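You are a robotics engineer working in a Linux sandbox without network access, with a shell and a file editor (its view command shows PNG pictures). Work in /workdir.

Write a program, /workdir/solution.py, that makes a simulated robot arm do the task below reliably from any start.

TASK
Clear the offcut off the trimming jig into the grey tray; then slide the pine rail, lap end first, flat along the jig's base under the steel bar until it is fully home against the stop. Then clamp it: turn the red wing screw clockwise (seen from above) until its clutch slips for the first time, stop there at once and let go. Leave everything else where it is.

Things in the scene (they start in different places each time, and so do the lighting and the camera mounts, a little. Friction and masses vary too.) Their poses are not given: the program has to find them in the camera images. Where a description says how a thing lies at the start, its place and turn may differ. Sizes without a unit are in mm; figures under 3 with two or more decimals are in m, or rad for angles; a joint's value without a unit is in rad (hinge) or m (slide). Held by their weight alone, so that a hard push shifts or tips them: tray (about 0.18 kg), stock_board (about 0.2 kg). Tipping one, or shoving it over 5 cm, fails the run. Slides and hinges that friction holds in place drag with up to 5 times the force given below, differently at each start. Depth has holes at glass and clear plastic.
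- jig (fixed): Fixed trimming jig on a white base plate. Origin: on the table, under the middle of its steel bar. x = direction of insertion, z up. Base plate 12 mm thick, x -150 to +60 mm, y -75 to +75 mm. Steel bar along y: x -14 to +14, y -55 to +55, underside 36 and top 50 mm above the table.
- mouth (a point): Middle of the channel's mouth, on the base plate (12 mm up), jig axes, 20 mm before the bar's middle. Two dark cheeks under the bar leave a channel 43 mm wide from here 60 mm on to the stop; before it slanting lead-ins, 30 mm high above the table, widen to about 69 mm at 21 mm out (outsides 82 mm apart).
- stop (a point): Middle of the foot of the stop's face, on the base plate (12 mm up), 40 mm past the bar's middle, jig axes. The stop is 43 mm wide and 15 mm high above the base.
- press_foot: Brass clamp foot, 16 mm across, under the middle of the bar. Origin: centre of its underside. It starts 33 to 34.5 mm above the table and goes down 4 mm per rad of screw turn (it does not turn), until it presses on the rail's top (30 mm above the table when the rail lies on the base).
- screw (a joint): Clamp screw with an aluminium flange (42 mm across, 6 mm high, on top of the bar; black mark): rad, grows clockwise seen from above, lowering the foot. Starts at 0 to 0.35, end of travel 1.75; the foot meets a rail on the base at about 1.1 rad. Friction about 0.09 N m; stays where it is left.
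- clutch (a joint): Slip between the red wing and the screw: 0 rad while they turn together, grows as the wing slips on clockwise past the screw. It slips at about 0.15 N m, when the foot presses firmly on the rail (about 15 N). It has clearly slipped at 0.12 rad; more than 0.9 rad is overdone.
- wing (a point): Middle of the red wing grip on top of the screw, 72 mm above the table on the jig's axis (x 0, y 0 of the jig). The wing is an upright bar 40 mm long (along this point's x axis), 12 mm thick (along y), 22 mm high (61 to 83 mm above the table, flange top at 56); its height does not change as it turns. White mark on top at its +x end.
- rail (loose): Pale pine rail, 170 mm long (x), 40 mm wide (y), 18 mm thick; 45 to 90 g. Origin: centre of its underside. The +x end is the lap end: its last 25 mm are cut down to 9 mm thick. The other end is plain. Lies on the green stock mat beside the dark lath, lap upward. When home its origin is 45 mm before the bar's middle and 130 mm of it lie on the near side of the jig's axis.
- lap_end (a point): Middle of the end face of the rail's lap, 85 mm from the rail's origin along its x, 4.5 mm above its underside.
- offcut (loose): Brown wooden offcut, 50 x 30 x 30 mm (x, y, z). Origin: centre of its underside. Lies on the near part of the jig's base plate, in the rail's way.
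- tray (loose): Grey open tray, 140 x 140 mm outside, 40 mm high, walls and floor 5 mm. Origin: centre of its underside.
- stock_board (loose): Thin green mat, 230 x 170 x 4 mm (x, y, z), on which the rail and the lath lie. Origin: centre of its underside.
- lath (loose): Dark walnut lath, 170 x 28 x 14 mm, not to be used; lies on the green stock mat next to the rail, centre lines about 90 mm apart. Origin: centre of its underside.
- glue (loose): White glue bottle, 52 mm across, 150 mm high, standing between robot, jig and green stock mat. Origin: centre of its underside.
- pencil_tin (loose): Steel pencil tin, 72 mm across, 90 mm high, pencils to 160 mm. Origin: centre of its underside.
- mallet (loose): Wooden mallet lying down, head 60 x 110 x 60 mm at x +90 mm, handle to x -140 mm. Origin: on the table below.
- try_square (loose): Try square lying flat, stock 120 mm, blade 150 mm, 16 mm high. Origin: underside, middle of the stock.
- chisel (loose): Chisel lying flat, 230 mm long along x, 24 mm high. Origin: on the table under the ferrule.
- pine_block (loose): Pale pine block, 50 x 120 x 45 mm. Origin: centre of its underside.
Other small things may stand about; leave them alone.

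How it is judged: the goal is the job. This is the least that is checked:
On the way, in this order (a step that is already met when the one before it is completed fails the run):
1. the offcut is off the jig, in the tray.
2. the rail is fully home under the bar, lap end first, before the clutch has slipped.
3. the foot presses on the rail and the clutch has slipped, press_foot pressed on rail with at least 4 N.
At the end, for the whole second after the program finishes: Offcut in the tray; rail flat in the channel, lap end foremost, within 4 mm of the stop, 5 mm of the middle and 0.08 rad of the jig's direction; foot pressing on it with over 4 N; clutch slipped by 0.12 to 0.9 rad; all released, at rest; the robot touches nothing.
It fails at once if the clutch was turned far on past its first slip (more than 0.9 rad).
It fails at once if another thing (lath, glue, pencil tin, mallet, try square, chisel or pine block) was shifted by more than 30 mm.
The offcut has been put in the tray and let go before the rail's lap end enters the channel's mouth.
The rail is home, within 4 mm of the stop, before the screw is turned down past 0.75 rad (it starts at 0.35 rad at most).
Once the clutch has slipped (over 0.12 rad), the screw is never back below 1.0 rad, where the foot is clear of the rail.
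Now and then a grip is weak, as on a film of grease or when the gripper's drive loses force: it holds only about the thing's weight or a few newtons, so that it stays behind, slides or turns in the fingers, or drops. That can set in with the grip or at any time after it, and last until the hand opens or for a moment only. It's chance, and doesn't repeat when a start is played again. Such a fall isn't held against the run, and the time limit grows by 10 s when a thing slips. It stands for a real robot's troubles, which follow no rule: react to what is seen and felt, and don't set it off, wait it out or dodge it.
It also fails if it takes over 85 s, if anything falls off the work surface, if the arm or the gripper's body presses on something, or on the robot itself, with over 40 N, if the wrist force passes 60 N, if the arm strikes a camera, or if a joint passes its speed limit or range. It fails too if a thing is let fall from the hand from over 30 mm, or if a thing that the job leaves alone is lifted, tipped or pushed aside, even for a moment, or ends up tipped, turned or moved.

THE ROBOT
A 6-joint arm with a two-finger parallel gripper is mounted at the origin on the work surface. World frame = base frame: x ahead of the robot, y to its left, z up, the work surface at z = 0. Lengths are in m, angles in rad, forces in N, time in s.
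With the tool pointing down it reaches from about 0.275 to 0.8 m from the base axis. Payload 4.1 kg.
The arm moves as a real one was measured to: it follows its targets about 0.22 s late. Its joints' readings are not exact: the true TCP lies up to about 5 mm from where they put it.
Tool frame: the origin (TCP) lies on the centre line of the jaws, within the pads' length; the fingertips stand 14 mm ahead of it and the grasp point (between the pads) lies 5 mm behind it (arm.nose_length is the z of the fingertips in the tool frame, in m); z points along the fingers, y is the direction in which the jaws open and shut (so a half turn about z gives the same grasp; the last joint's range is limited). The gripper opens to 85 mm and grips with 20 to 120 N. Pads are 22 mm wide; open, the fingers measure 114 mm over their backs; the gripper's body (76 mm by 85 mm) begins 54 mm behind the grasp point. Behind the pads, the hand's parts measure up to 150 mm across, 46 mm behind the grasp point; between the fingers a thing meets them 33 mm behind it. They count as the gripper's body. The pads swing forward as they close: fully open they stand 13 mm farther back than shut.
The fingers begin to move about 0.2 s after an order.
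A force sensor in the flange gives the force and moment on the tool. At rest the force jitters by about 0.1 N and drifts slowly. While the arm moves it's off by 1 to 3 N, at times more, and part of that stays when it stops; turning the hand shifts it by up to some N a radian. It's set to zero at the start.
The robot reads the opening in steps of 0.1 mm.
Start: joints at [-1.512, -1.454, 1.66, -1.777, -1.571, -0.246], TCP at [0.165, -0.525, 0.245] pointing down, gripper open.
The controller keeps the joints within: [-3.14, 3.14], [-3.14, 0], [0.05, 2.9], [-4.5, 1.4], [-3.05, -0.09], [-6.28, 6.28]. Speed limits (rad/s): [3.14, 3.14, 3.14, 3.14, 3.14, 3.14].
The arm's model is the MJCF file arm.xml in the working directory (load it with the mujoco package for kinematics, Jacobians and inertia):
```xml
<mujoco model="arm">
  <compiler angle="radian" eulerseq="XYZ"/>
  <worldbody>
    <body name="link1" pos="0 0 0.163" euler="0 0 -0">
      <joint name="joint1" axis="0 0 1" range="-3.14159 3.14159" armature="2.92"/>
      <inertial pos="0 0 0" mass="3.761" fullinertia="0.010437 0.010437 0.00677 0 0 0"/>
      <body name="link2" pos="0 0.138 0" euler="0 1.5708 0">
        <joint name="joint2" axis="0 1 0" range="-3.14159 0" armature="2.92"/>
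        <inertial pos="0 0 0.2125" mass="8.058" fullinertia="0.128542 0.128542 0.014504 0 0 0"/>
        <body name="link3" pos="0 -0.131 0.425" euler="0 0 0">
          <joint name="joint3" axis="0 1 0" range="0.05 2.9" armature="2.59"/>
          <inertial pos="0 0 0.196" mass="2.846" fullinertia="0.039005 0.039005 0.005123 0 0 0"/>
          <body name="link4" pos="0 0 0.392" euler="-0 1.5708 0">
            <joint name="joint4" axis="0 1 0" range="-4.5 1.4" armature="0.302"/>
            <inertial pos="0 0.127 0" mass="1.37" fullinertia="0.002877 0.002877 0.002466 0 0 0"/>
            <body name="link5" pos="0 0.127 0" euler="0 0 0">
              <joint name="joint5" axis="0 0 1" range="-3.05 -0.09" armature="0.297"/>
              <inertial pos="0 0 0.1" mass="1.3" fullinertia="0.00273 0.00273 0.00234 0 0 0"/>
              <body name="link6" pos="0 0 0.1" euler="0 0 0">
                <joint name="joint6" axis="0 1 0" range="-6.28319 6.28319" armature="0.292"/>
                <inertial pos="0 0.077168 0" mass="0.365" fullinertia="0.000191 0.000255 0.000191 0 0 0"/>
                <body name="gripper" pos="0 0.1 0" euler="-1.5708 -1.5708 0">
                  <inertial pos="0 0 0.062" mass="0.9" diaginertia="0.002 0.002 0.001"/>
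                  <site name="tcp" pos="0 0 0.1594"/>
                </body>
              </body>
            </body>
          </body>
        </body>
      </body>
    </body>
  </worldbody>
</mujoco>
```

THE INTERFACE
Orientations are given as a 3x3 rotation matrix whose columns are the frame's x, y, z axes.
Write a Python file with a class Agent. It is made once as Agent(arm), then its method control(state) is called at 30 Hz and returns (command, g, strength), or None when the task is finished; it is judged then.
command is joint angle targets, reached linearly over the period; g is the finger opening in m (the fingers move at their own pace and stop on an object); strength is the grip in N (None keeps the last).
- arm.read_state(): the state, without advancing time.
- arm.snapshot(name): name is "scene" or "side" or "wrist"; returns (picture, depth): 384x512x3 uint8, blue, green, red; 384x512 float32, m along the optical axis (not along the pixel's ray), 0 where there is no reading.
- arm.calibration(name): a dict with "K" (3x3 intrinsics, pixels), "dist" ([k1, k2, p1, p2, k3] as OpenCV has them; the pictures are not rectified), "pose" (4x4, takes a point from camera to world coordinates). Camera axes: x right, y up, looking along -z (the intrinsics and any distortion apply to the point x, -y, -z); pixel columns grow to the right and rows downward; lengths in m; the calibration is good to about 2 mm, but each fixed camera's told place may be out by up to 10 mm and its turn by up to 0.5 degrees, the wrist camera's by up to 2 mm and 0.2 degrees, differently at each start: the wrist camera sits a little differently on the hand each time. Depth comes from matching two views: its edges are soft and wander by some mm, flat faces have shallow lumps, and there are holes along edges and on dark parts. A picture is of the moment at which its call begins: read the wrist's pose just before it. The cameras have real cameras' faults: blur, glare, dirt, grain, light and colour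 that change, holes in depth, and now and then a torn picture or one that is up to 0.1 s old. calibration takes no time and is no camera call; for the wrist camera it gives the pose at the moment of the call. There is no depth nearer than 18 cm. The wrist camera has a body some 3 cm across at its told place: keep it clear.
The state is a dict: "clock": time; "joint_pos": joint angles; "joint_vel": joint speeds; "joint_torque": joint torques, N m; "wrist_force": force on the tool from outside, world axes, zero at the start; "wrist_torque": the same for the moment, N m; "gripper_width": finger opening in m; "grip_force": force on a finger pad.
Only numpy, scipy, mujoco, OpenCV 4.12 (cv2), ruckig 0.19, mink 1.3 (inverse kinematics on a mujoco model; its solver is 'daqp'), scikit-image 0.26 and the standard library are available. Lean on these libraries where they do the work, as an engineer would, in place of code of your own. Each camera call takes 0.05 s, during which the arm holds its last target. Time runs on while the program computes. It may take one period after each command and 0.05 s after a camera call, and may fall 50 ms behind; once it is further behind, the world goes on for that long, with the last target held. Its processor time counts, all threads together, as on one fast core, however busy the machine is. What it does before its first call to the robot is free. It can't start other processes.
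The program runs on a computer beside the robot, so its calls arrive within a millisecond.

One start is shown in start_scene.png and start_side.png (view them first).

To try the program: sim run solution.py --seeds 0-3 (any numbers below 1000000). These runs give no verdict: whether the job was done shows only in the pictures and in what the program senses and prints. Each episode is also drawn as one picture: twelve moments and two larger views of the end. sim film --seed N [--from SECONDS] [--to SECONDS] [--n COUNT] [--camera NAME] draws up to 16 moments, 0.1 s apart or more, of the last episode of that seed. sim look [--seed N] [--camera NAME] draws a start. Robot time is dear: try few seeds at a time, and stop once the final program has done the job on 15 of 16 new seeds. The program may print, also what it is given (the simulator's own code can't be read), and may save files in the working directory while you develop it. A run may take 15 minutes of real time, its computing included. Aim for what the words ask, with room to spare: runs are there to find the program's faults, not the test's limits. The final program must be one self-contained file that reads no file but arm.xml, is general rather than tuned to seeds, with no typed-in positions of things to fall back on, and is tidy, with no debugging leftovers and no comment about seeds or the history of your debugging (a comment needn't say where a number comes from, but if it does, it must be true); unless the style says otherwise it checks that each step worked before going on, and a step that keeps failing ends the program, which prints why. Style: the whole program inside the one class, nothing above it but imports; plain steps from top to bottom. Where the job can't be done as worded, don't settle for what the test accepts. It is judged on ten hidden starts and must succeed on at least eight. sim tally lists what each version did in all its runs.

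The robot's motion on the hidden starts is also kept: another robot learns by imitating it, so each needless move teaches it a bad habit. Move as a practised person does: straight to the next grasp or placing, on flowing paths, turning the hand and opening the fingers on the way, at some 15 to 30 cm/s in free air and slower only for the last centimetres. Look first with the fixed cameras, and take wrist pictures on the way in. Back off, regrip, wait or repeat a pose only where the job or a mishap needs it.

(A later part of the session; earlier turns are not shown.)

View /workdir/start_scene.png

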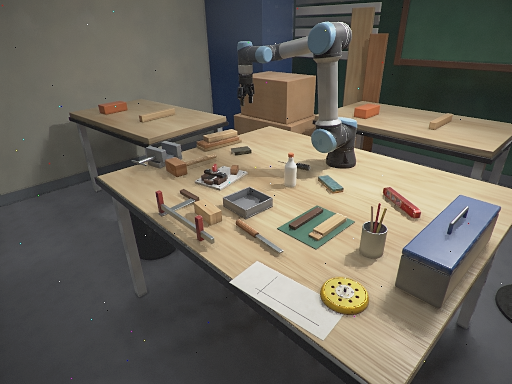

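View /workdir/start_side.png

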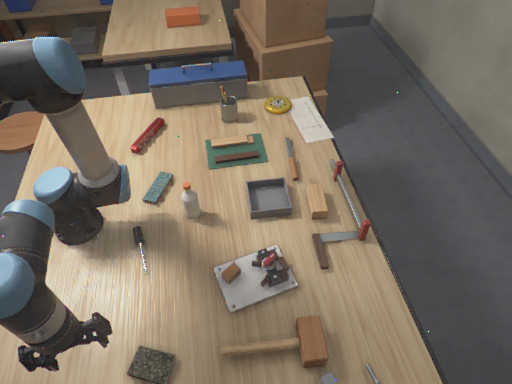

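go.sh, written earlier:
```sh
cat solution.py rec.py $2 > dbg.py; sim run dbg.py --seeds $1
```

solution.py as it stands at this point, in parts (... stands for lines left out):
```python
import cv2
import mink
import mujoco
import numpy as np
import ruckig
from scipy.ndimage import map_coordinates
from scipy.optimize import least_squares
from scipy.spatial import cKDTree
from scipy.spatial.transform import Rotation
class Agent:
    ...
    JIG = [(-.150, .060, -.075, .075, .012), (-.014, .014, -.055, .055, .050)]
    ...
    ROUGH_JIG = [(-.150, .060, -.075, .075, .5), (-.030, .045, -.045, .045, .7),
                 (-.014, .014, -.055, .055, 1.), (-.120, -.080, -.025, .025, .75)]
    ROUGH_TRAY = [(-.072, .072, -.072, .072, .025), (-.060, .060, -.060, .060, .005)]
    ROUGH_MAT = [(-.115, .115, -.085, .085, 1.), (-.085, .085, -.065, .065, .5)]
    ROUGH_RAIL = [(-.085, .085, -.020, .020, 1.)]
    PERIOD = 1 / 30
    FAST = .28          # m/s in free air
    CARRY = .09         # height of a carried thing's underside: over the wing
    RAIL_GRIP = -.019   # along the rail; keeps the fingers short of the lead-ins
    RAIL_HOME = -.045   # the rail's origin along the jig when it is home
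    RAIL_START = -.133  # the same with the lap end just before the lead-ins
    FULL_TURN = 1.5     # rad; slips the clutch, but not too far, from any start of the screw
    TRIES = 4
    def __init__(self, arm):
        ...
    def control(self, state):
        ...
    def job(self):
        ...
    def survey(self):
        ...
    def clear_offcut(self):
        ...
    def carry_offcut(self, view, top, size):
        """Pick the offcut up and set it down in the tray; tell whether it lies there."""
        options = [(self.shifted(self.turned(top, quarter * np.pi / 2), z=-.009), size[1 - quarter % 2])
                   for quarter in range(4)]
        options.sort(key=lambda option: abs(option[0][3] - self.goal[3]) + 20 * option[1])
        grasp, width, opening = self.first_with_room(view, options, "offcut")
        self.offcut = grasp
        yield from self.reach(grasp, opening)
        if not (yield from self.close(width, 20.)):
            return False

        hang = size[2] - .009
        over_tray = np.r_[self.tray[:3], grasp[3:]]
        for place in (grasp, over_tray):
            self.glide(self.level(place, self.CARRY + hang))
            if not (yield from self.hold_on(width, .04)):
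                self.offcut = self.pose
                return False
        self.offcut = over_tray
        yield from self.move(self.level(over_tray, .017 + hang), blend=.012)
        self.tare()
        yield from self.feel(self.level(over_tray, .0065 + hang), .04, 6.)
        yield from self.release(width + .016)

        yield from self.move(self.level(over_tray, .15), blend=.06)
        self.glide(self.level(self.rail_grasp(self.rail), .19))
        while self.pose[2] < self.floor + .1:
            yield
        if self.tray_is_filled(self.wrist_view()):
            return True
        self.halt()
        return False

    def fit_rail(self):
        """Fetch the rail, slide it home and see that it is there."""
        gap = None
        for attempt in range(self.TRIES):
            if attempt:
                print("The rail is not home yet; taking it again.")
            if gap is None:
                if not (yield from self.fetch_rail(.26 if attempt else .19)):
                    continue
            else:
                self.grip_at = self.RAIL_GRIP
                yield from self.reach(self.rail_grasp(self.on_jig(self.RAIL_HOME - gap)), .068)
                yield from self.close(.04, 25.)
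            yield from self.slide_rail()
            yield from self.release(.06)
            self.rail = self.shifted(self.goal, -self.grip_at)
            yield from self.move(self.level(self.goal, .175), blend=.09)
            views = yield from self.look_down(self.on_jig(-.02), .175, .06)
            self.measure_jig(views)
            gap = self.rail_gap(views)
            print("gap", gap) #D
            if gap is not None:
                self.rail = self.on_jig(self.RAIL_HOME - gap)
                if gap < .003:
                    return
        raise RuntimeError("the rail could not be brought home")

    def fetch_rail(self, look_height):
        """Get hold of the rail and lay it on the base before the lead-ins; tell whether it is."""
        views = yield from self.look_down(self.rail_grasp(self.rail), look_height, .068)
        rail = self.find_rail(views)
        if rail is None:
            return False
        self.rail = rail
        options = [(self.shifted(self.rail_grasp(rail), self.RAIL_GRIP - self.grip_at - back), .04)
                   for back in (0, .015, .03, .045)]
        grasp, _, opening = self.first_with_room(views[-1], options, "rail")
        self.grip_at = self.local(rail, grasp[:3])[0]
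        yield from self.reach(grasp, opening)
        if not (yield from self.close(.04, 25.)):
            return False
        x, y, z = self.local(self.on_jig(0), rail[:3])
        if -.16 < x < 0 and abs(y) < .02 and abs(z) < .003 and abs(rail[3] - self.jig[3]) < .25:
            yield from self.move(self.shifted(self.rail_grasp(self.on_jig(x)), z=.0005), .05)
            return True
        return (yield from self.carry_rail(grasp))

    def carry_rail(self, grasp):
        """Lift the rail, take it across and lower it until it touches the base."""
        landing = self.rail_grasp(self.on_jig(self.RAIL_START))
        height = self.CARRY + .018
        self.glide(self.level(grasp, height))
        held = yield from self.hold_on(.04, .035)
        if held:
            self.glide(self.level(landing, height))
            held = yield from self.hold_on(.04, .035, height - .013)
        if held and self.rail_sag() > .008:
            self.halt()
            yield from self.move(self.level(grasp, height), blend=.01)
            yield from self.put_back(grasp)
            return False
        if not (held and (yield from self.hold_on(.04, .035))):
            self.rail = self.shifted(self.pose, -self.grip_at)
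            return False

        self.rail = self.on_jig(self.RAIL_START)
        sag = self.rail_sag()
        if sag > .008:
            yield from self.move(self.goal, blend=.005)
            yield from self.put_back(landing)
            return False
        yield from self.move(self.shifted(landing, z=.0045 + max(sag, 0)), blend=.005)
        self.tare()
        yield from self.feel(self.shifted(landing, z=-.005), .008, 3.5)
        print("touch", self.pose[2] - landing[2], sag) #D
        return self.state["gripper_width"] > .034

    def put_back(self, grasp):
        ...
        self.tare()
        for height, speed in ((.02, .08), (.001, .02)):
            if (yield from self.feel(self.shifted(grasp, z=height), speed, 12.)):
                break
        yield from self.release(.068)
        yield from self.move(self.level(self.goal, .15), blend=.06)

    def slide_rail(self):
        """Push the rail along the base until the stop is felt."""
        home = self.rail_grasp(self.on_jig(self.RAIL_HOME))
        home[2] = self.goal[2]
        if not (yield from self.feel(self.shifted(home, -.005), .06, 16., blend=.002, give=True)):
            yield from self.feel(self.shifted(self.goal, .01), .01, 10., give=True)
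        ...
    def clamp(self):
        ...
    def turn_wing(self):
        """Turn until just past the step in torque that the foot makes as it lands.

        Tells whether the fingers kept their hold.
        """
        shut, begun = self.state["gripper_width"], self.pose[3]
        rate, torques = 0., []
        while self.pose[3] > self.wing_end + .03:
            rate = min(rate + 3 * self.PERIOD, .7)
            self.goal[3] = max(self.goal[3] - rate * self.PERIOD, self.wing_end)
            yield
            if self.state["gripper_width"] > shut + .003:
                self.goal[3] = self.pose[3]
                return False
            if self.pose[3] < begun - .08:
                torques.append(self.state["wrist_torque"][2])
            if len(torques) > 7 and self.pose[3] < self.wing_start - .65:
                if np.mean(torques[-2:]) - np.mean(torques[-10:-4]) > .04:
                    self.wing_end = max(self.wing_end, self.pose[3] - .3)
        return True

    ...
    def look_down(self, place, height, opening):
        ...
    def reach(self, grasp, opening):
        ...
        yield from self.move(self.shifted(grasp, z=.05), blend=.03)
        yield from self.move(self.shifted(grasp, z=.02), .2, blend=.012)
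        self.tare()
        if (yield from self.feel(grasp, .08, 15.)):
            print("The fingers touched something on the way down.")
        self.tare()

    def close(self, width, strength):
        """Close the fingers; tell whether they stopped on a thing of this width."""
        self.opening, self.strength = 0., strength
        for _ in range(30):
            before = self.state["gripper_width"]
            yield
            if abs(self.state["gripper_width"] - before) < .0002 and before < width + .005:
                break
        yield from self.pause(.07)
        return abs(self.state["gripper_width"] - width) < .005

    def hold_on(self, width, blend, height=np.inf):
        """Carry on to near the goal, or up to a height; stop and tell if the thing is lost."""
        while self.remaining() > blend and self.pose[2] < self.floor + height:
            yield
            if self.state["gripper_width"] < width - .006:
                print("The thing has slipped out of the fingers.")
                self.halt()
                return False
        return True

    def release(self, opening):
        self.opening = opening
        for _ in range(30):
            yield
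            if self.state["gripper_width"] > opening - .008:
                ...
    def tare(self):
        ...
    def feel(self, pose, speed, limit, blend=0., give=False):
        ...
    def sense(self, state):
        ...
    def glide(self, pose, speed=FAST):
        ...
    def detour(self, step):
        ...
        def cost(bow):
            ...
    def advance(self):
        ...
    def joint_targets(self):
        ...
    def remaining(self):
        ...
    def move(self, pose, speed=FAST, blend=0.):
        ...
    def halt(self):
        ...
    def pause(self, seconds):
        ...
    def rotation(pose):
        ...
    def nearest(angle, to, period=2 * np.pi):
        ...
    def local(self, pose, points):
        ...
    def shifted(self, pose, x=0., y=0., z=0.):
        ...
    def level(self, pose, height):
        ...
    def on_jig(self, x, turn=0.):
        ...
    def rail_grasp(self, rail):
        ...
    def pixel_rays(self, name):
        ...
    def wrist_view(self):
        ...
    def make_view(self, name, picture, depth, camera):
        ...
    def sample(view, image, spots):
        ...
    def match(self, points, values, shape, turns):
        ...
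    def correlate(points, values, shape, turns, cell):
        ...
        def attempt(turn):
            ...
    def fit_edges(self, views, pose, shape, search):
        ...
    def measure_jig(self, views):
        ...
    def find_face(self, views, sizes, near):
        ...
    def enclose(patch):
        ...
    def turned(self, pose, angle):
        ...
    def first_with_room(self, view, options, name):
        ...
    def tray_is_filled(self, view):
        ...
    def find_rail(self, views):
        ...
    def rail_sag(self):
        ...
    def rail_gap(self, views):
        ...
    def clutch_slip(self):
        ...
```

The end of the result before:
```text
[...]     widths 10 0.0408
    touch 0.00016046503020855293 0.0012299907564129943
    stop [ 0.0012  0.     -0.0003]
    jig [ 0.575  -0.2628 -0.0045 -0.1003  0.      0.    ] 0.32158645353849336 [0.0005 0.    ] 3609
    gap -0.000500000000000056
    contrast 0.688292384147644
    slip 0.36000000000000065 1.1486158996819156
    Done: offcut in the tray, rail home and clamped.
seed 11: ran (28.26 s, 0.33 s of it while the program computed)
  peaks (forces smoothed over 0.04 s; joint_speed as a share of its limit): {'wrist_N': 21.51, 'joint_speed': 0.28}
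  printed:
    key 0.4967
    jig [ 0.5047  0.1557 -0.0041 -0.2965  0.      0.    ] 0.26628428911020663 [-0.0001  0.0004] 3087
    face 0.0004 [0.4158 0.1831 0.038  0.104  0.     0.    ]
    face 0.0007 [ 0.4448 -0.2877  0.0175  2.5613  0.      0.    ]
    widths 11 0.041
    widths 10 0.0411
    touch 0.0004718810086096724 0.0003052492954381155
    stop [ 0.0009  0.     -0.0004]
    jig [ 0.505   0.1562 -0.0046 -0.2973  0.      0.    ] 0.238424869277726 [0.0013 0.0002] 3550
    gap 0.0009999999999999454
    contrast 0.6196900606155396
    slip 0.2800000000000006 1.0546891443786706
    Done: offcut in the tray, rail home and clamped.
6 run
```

```bash
cd /workdir; python pl.py 0.5020 12 23; cp a.png c.png; cp b.png d.png; python pl.py 0.5009 21 28
```

View /workdir/c.png

View /workdir/d.png

View /workdir/a.png

View /workdir/b.png

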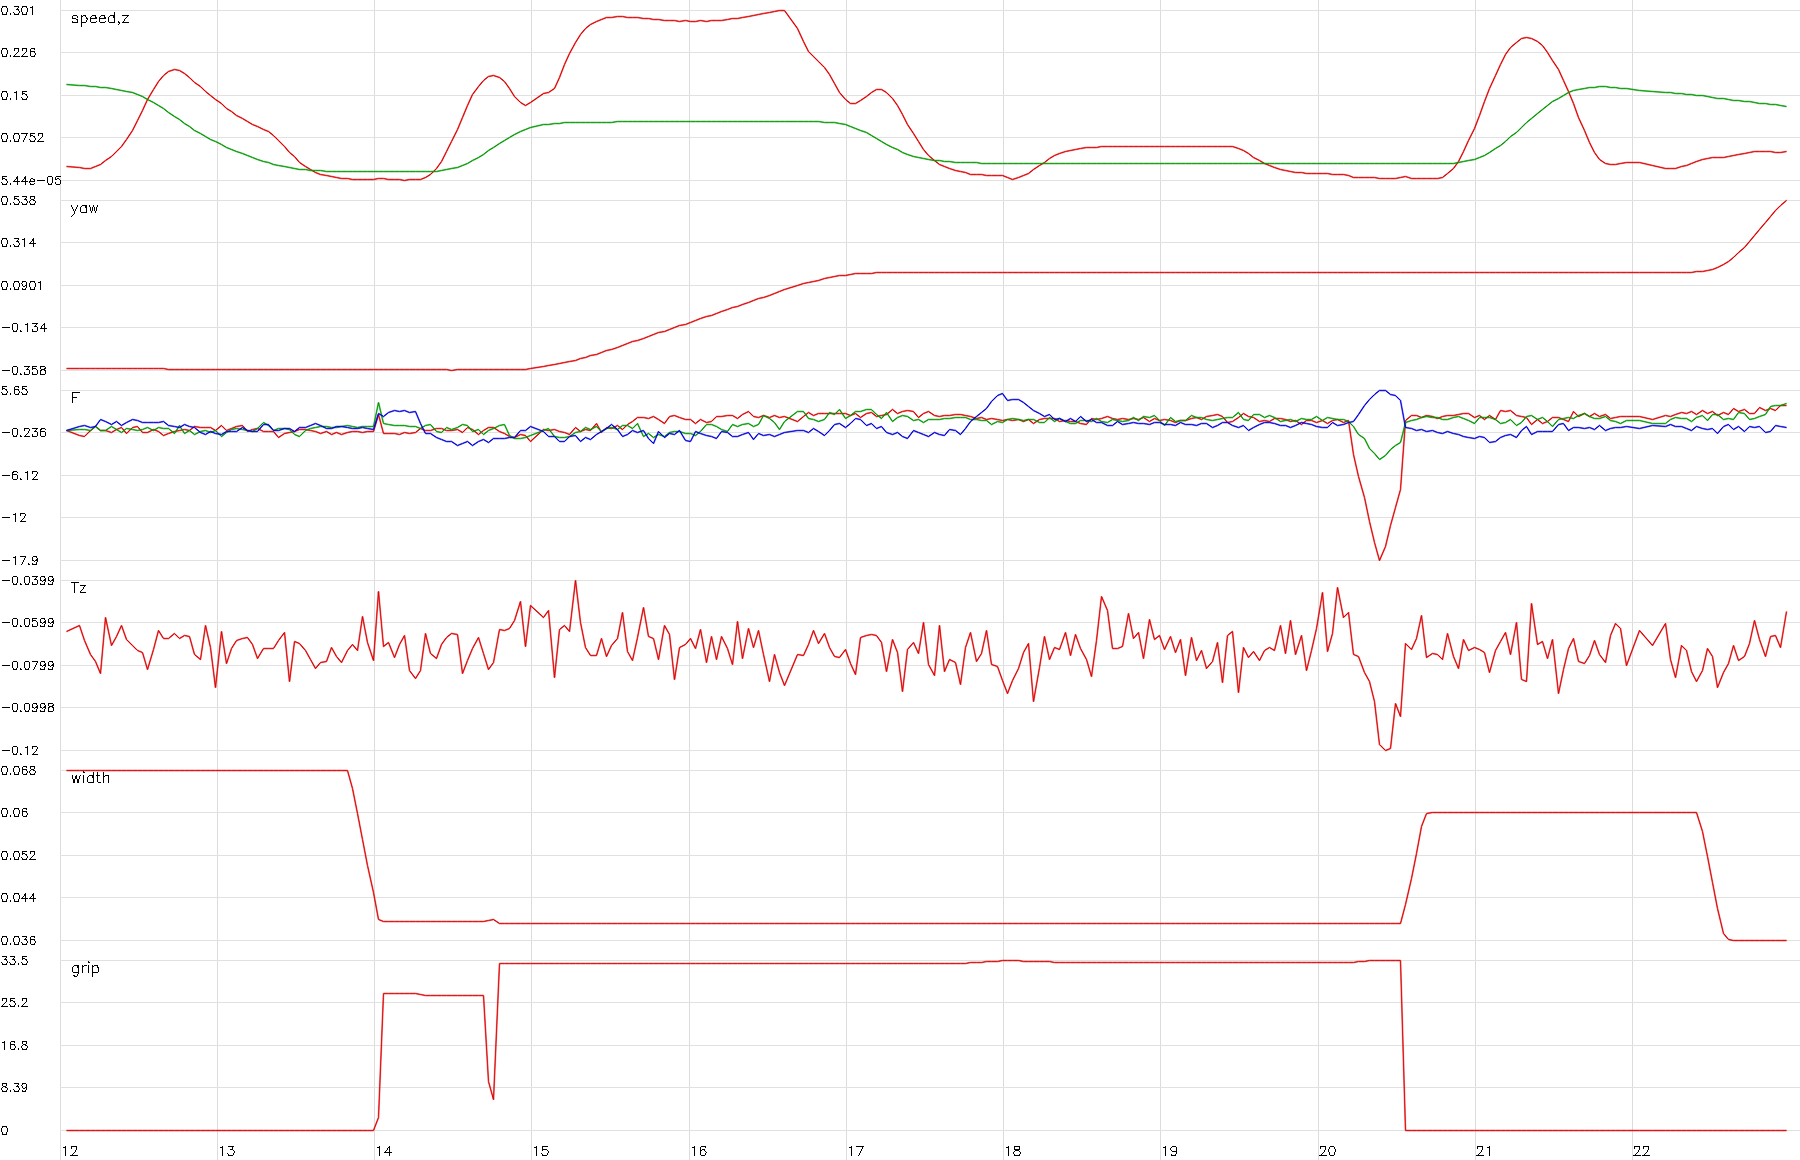

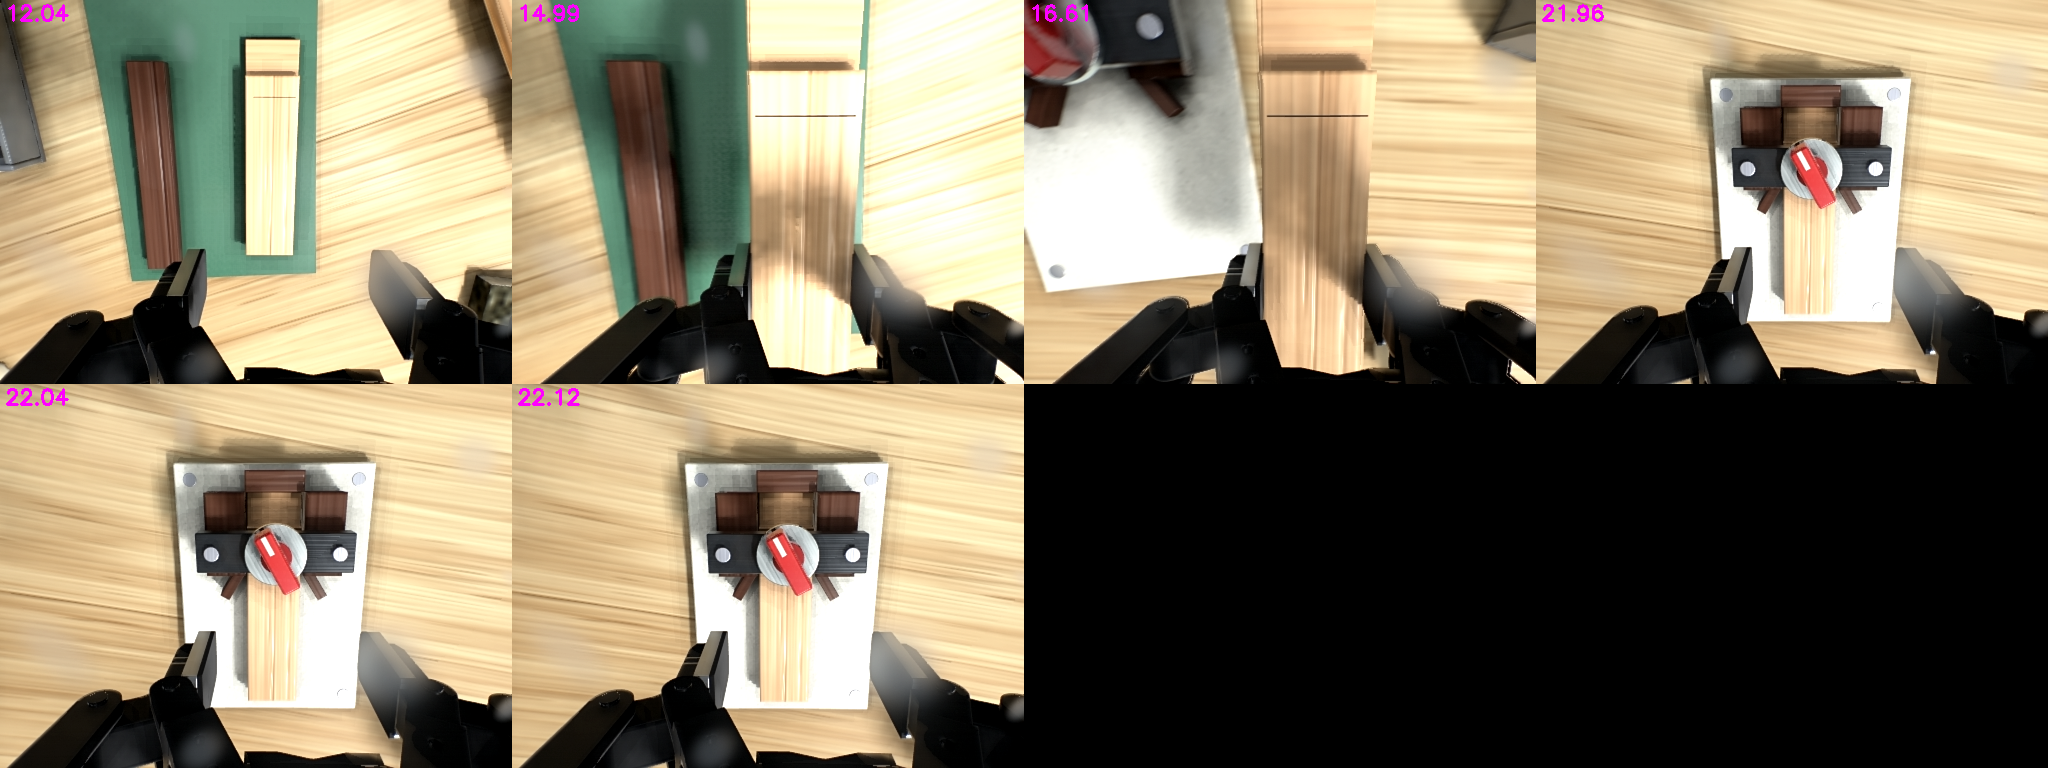

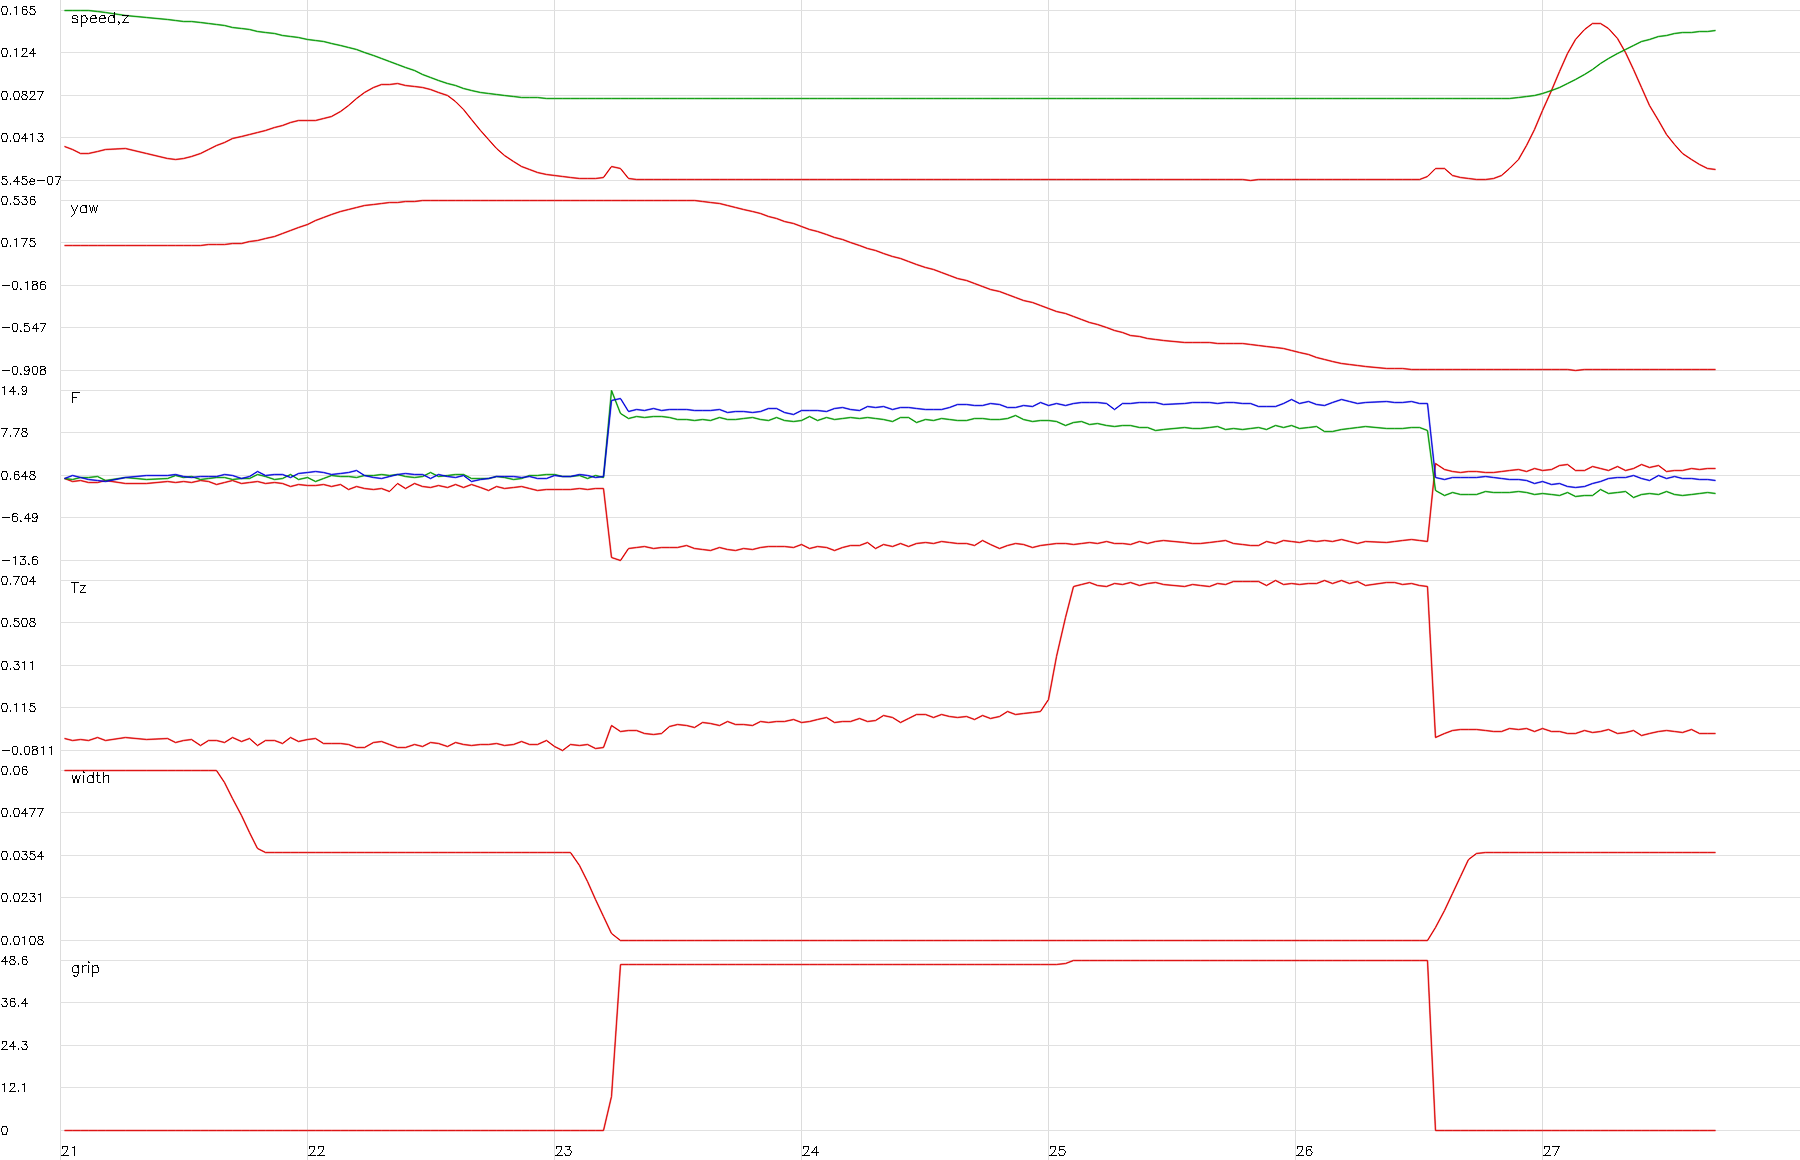

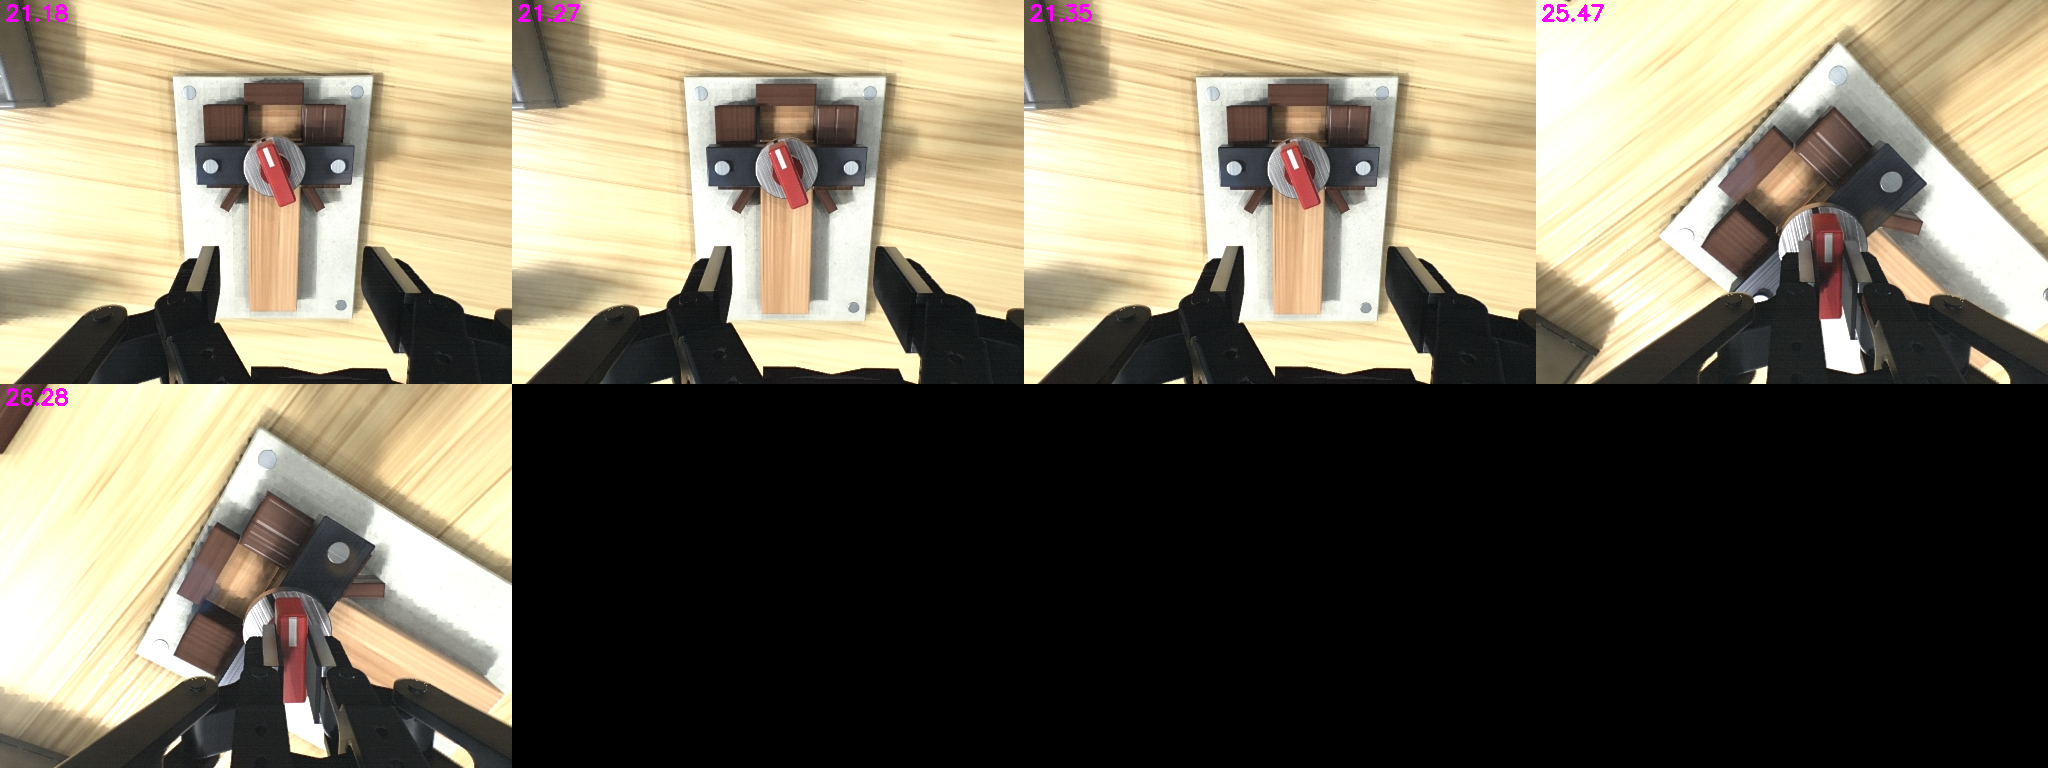

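```bash
cd /workdir; python - <<'E'
s=open('solution.py').read()
def cut(a,b,new):
    global s
    i=s.index(a);j=s.index(b,i) if b else len(s);s=s[:i]+new+s[j:]
def rep(a,b):
    global s
    assert a in s,a; s=s.replace(a,b)
rep('''        yield from self.feel(self.shifted(landing, z=-.005), .008, 3.5)
''','''        # A firmer touch lets the base press a slightly tipped rail level again.
        yield from self.feel(self.shifted(landing, z=-.005), .008, 12. if sag > .003 else 3.5)
''')
rep("rate, torques = 0., []","rate, torques, landed = 0., [], False")
cut("                if np.mean(torques[-2:])","        return True\n\n    # -----",'''                stepped = np.mean(torques[-2:]) - np.mean(torques[-10:-4]) > .04
                if stepped and (not landed or torques[-1] - torques[-2] > .05):
                    landed = True
                    self.wing_end = max(self.wing_start - self.FULL_TURN, self.pose[3] - .3)
''')
cut("    def close(self","    def hold_on",'''    def close(self, width, strength):
        """Close the fingers, anew if they feel slack; tell whether they stopped at this width."""
        self.strength = strength
        for attempt in range(2):
            if attempt:
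                print("The grip feels slack; closing again.")
                yield from self.release(width + .016)
            self.opening = 0.
            for _ in range(30):
                before = self.state["gripper_width"]
                yield
                if abs(self.state["gripper_width"] - before) < .0002 and before < width + .005:
                    break
            yield from self.pause(.07)
            if abs(self.state["gripper_width"] - width) > .005:
                return False
            if self.state["grip_force"] > .4 * strength:
                break
        return True

''')
open('solution.py','w').write(s)
E
cat > fault.py <<'E'

_B=Agent
FAULTS={'0.4870':[('carry_offcut/hold_on',.95,.06,.3)],
 '0.4691':[('carry_rail/hold_on',1.35,.05,.2)],
 '0.5020':[('carry_rail/hold_on',.45,.0399,99)],
 '0.5009':[('slide_rail',.7,.043,99),('turn_wing',.8,.018,99)],
 '0.5053':[('carry_offcut/hold_on',0,.06,.5),('carry_rail/hold_on',2.1,.05,.2)],
 '0.4967':[('carry_rail/hold_on',.5,.05,.2)]}
class Agent(_B):
    t0=None
    def hook(s,r):
        F=FAULTS.get(s.key)
        if not F: return r
        w,dt,g,dur=F[0];t=s.state['clock']
        if s.t0 is None and w in s.where: s.t0=t
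        if s.t0 is not None and t>=s.t0+dt:
            if t>s.t0+dt+dur or r[1]>0: F.pop(0); print('fault',w,s.t0+dt,t); s.t0=None
            else: return r[0],g,r[2]
        return r
E
sh go.sh 6-11 fault.py
```

```text
seed 6: ran (33.79 s, 0.34 s of it while the program computed)
  peaks (forces smoothed over 0.04 s; joint_speed as a share of its limit): {'wrist_N': 21.77, 'joint_speed': 0.35}
  printed:
    key 0.4870
    jig [ 0.4767  0.19   -0.0017 -0.0877  0.      0.    ] 0.44898903752850794 [0.     0.0003] 3030
    face 0.0003 [0.3912 0.1993 0.0403 1.3918 0.     0.    ]
    fault carry_offcut/hold_on 7.3583 7.675
    The thing has slipped out of the fingers.
    The offcut is not in the tray yet; looking again.
    face 0.0035 [0.5232 0.0542 0.0274 0.4803 0.     0.    ]
    face 0.0007 [ 0.5793 -0.1909  0.0193  0.0845  0.      0.    ]
    widths 11 0.040600000000000004
    widths 3 0.040400000000000005
    touch 0.0005638630899020246 0.0024843333676243936
    stop [-0.0004  0.     -0.0004]
    jig [ 0.477   0.1906 -0.0022 -0.0903  0.      0.    ] 0.4509626952640349 [ 0.0007 -0.    ] 3643
    gap 0.0004999999999999449
    contrast 0.6705484390258789
    slip 0.2800000000000006 1.264768375897666
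    Done: offcut in the tray, rail home and clamped.
seed 7: ran (31.81 s, 0.36 s of it while the program computed)
  peaks (forces smoothed over 0.04 s; joint_speed as a share of its limit): {'wrist_N': 18.79, 'joint_speed': 0.42}
  printed:
    key 0.4691
    jig [ 0.5283 -0.3395 -0.0036 -0.1755  0.      0.    ] 0.3044126848602722 [0.0001 0.0005] 3047
    face 0.0014 [ 0.442  -0.317   0.0383  2.1374  0.      0.    ]
    face 0.0002 [0.4964 0.1559 0.0187 0.3643 0.     0.    ]
    The thing has slipped out of the fingers.
    The rail is not home yet; taking it again.
    fault carry_rail/hold_on 14.2083 14.225
    face 0.0009 [0.4952 0.156  0.0186 0.3478 0.     0.    ]
    widths 11 0.041
    widths 11 0.041
    touch 0.0005122932267213574 0.0006119842831083727
    stop [ 0.0001  0.0001 -0.0004]
    jig [ 0.5288 -0.3386 -0.0041 -0.1785  0.      0.    ] 0.30169677256161265 [0.0012 0.0004] 3441
    gap 0.0009999999999999454
    contrast 0.7013071775436401
    slip 0.36000000000000065 1.1720282325090992
    Done: offcut in the tray, rail home and clamped.
seed 8: ran (29.82 s, 0.42 s of it while the program computed)
  peaks (forces smoothed over 0.04 s; joint_speed as a share of its limit): {'wrist_N': 8.32, 'joint_speed': 0.41}
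  printed:
    key 0.5020
    jig [ 0.5521  0.1959 -0.005   0.1563  0.      0.    ] 0.5057888106692117 [ 0.0002 -0.0001] 2984
    face 0.0008 [0.4677 0.1767 0.0371 2.6231 0.     0.    ]
    face 0.0007 [ 0.4624 -0.334   0.0169  2.7834  0.      0.    ]
    widths 11 0.0414
    widths 11 0.0414
    touch 0.0007204477918277517 -0.0006060836590442101
    stop [ 0.004   0.     -0.0005]
    fault carry_rail/hold_on 14.666699999999999 20.8833
    jig [ 0.5514  0.1971 -0.0053  0.1557  0.      0.    ] 0.5013988888571896 [0.0012 0.0005] 3696
    gap 0.0019999999999999463
    contrast 0.6522753834724426
    slip 0.36000000000000065 1.358775273991733
    Done: offcut in the tray, rail home and clamped.
seed 9: ran (38.9 s, 0.53 s of it while the program computed)
  peaks (forces smoothed over 0.04 s; joint_speed as a share of its limit): {'wrist_N': 22.67, 'joint_speed': 0.25}
  printed:
    key 0.5009
    jig [ 0.5845 -0.2341 -0.0035  0.1538  0.      0.    ] 0.39047515888168105 [0.0004 0.0004] 3075
    face 0.0005 [ 0.4946 -0.2601  0.0385  3.0037  0.      0.    ]
    face 0.0009 [0.5814 0.2884 0.018  0.2108 0.     0.    ]
    widths 9 0.040600000000000004
    widths 9 0.0408
    touch 0.00037129809538218386 0.001230063997577931
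    stop [0.0048 0.0001 0.0001]
    fault slide_rail 18.0 20.1333
    jig [ 0.5849 -0.2325 -0.0039  0.1515  0.      0.    ] 0.39139318965891023 [0.0004 0.0001] 3469
    gap None
    The rail is not home yet; taking it again.
    face 0.0028 [ 0.478  -0.2513  0.0264  0.1558  0.      0.    ]
    stop [ 0.0007 -0.     -0.0002]
    jig [ 0.5846 -0.2325 -0.0039  0.1508  0.      0.    ] 0.3895813468666782 [0.0008 0.0003] 3466
    gap 0.0004999999999999449
    The wing has prised the fingers open; gripping it again.
    fault turn_wing 32.2833 32.8167
    contrast 0.553295373916626
    slip 0.2800000000000006 1.2544961085584305
    Done: offcut in the tray, rail home and clamped.
seed 10: ran (39.36 s, 0.33 s of it while the program computed)
  peaks (forces smoothed over 0.04 s; joint_speed as a share of its limit): {'wrist_N': 24.21, 'joint_speed': 0.3}
  printed:
    key 0.5053
    jig [ 0.5738 -0.2642 -0.0037 -0.1008  0.      0.    ] 0.31941260956294126 [0.0004 0.0006] 3503
    face 0.0009 [ 0.469  -0.2426  0.0382  2.5322  0.      0.    ]
    fault carry_offcut/hold_on 5.0917 5.625
    The thing has slipped out of the fingers.
    The offcut is not in the tray yet; looking again.
    face 0.0028 [ 0.4699 -0.2413  0.0382  2.5592  0.      0.    ]
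    face 0.0015 [0.5028 0.1791 0.0181 3.1326 0.     0.    ]
    widths 11 0.040600000000000004
    widths 8 0.040400000000000005
    fault carry_rail/hold_on 19.2417 19.475
    touch -0.0009701396928159835 0.002484337765428209
    The rail is not home yet; taking it again.
    face 0.0018 [ 0.4261 -0.2036  0.0266  2.9942  0.      0.    ]
    widths 11 0.040600000000000004
    widths 11 0.0408
    touch -0.0022577860576411014 0.0012299907564129943
    stop [ 0.0046  0.     -0.0001]
    jig [ 0.5752 -0.2628 -0.0045 -0.1003  0.      0.    ] 0.3262802056998271 [0.0005 0.0001] 3560
    gap -5.551115123125783e-17
    contrast 0.7349607944488525
    slip 0.4000000000000007 1.1720637817219108
    Done: offcut in the tray, rail home and clamped.
seed 11: ran (36.2 s, 0.33 s of it while the program computed)
  peaks (forces smoothed over 0.04 s; joint_speed as a share of its limit): {'wrist_N': 31.74, 'joint_speed': 0.28}
  printed:
    key 0.4967
    jig [ 0.5046  0.1555 -0.0041 -0.2967  0.      0.    ] 0.2633874271111152 [0.0001 0.0004] 3123
    face 0.0006 [0.416  0.1838 0.0379 0.0847 0.     0.    ]
    face 0.0005 [ 0.4434 -0.2877  0.0175  2.5598  0.      0.    ]
    fault carry_rail/hold_on 14.2667 14.5
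    widths 11 0.0
    The rail has tipped in the fingers; setting it down.
    The rail is not home yet; taking it again.
    face 0.0005 [ 0.4504 -0.2824  0.0176  2.6177  0.      0.    ]
    widths 11 0.0408
    widths 11 0.0408
    touch 0.0005626817410226935 0.0012299751022064652
    stop [ 0.0007  0.     -0.0004]
    jig [ 0.5052  0.1562 -0.0046 -0.2982  0.      0.    ] 0.24115451198899063 [0.0014 0.0003] 3550
    gap 0.0009999999999999454
    contrast 0.6536752581596375
    slip 0.3200000000000006 1.1012274831328002
    Done: offcut in the tray, rail home and clamped.
seed 6 drawn, picture: /workdir/pics/film_34_6.png
seed 7 drawn, picture: /workdir/pics/film_34_7.png
seed 8 drawn, picture: /workdir/pics/film_34_8.png
seed 9 drawn, picture: /workdir/pics/film_34_9.png
seed 10 drawn, picture: /workdir/pics/film_34_10.png
seed 11 drawn, picture: /workdir/pics/film_34_11.png
6 run
```

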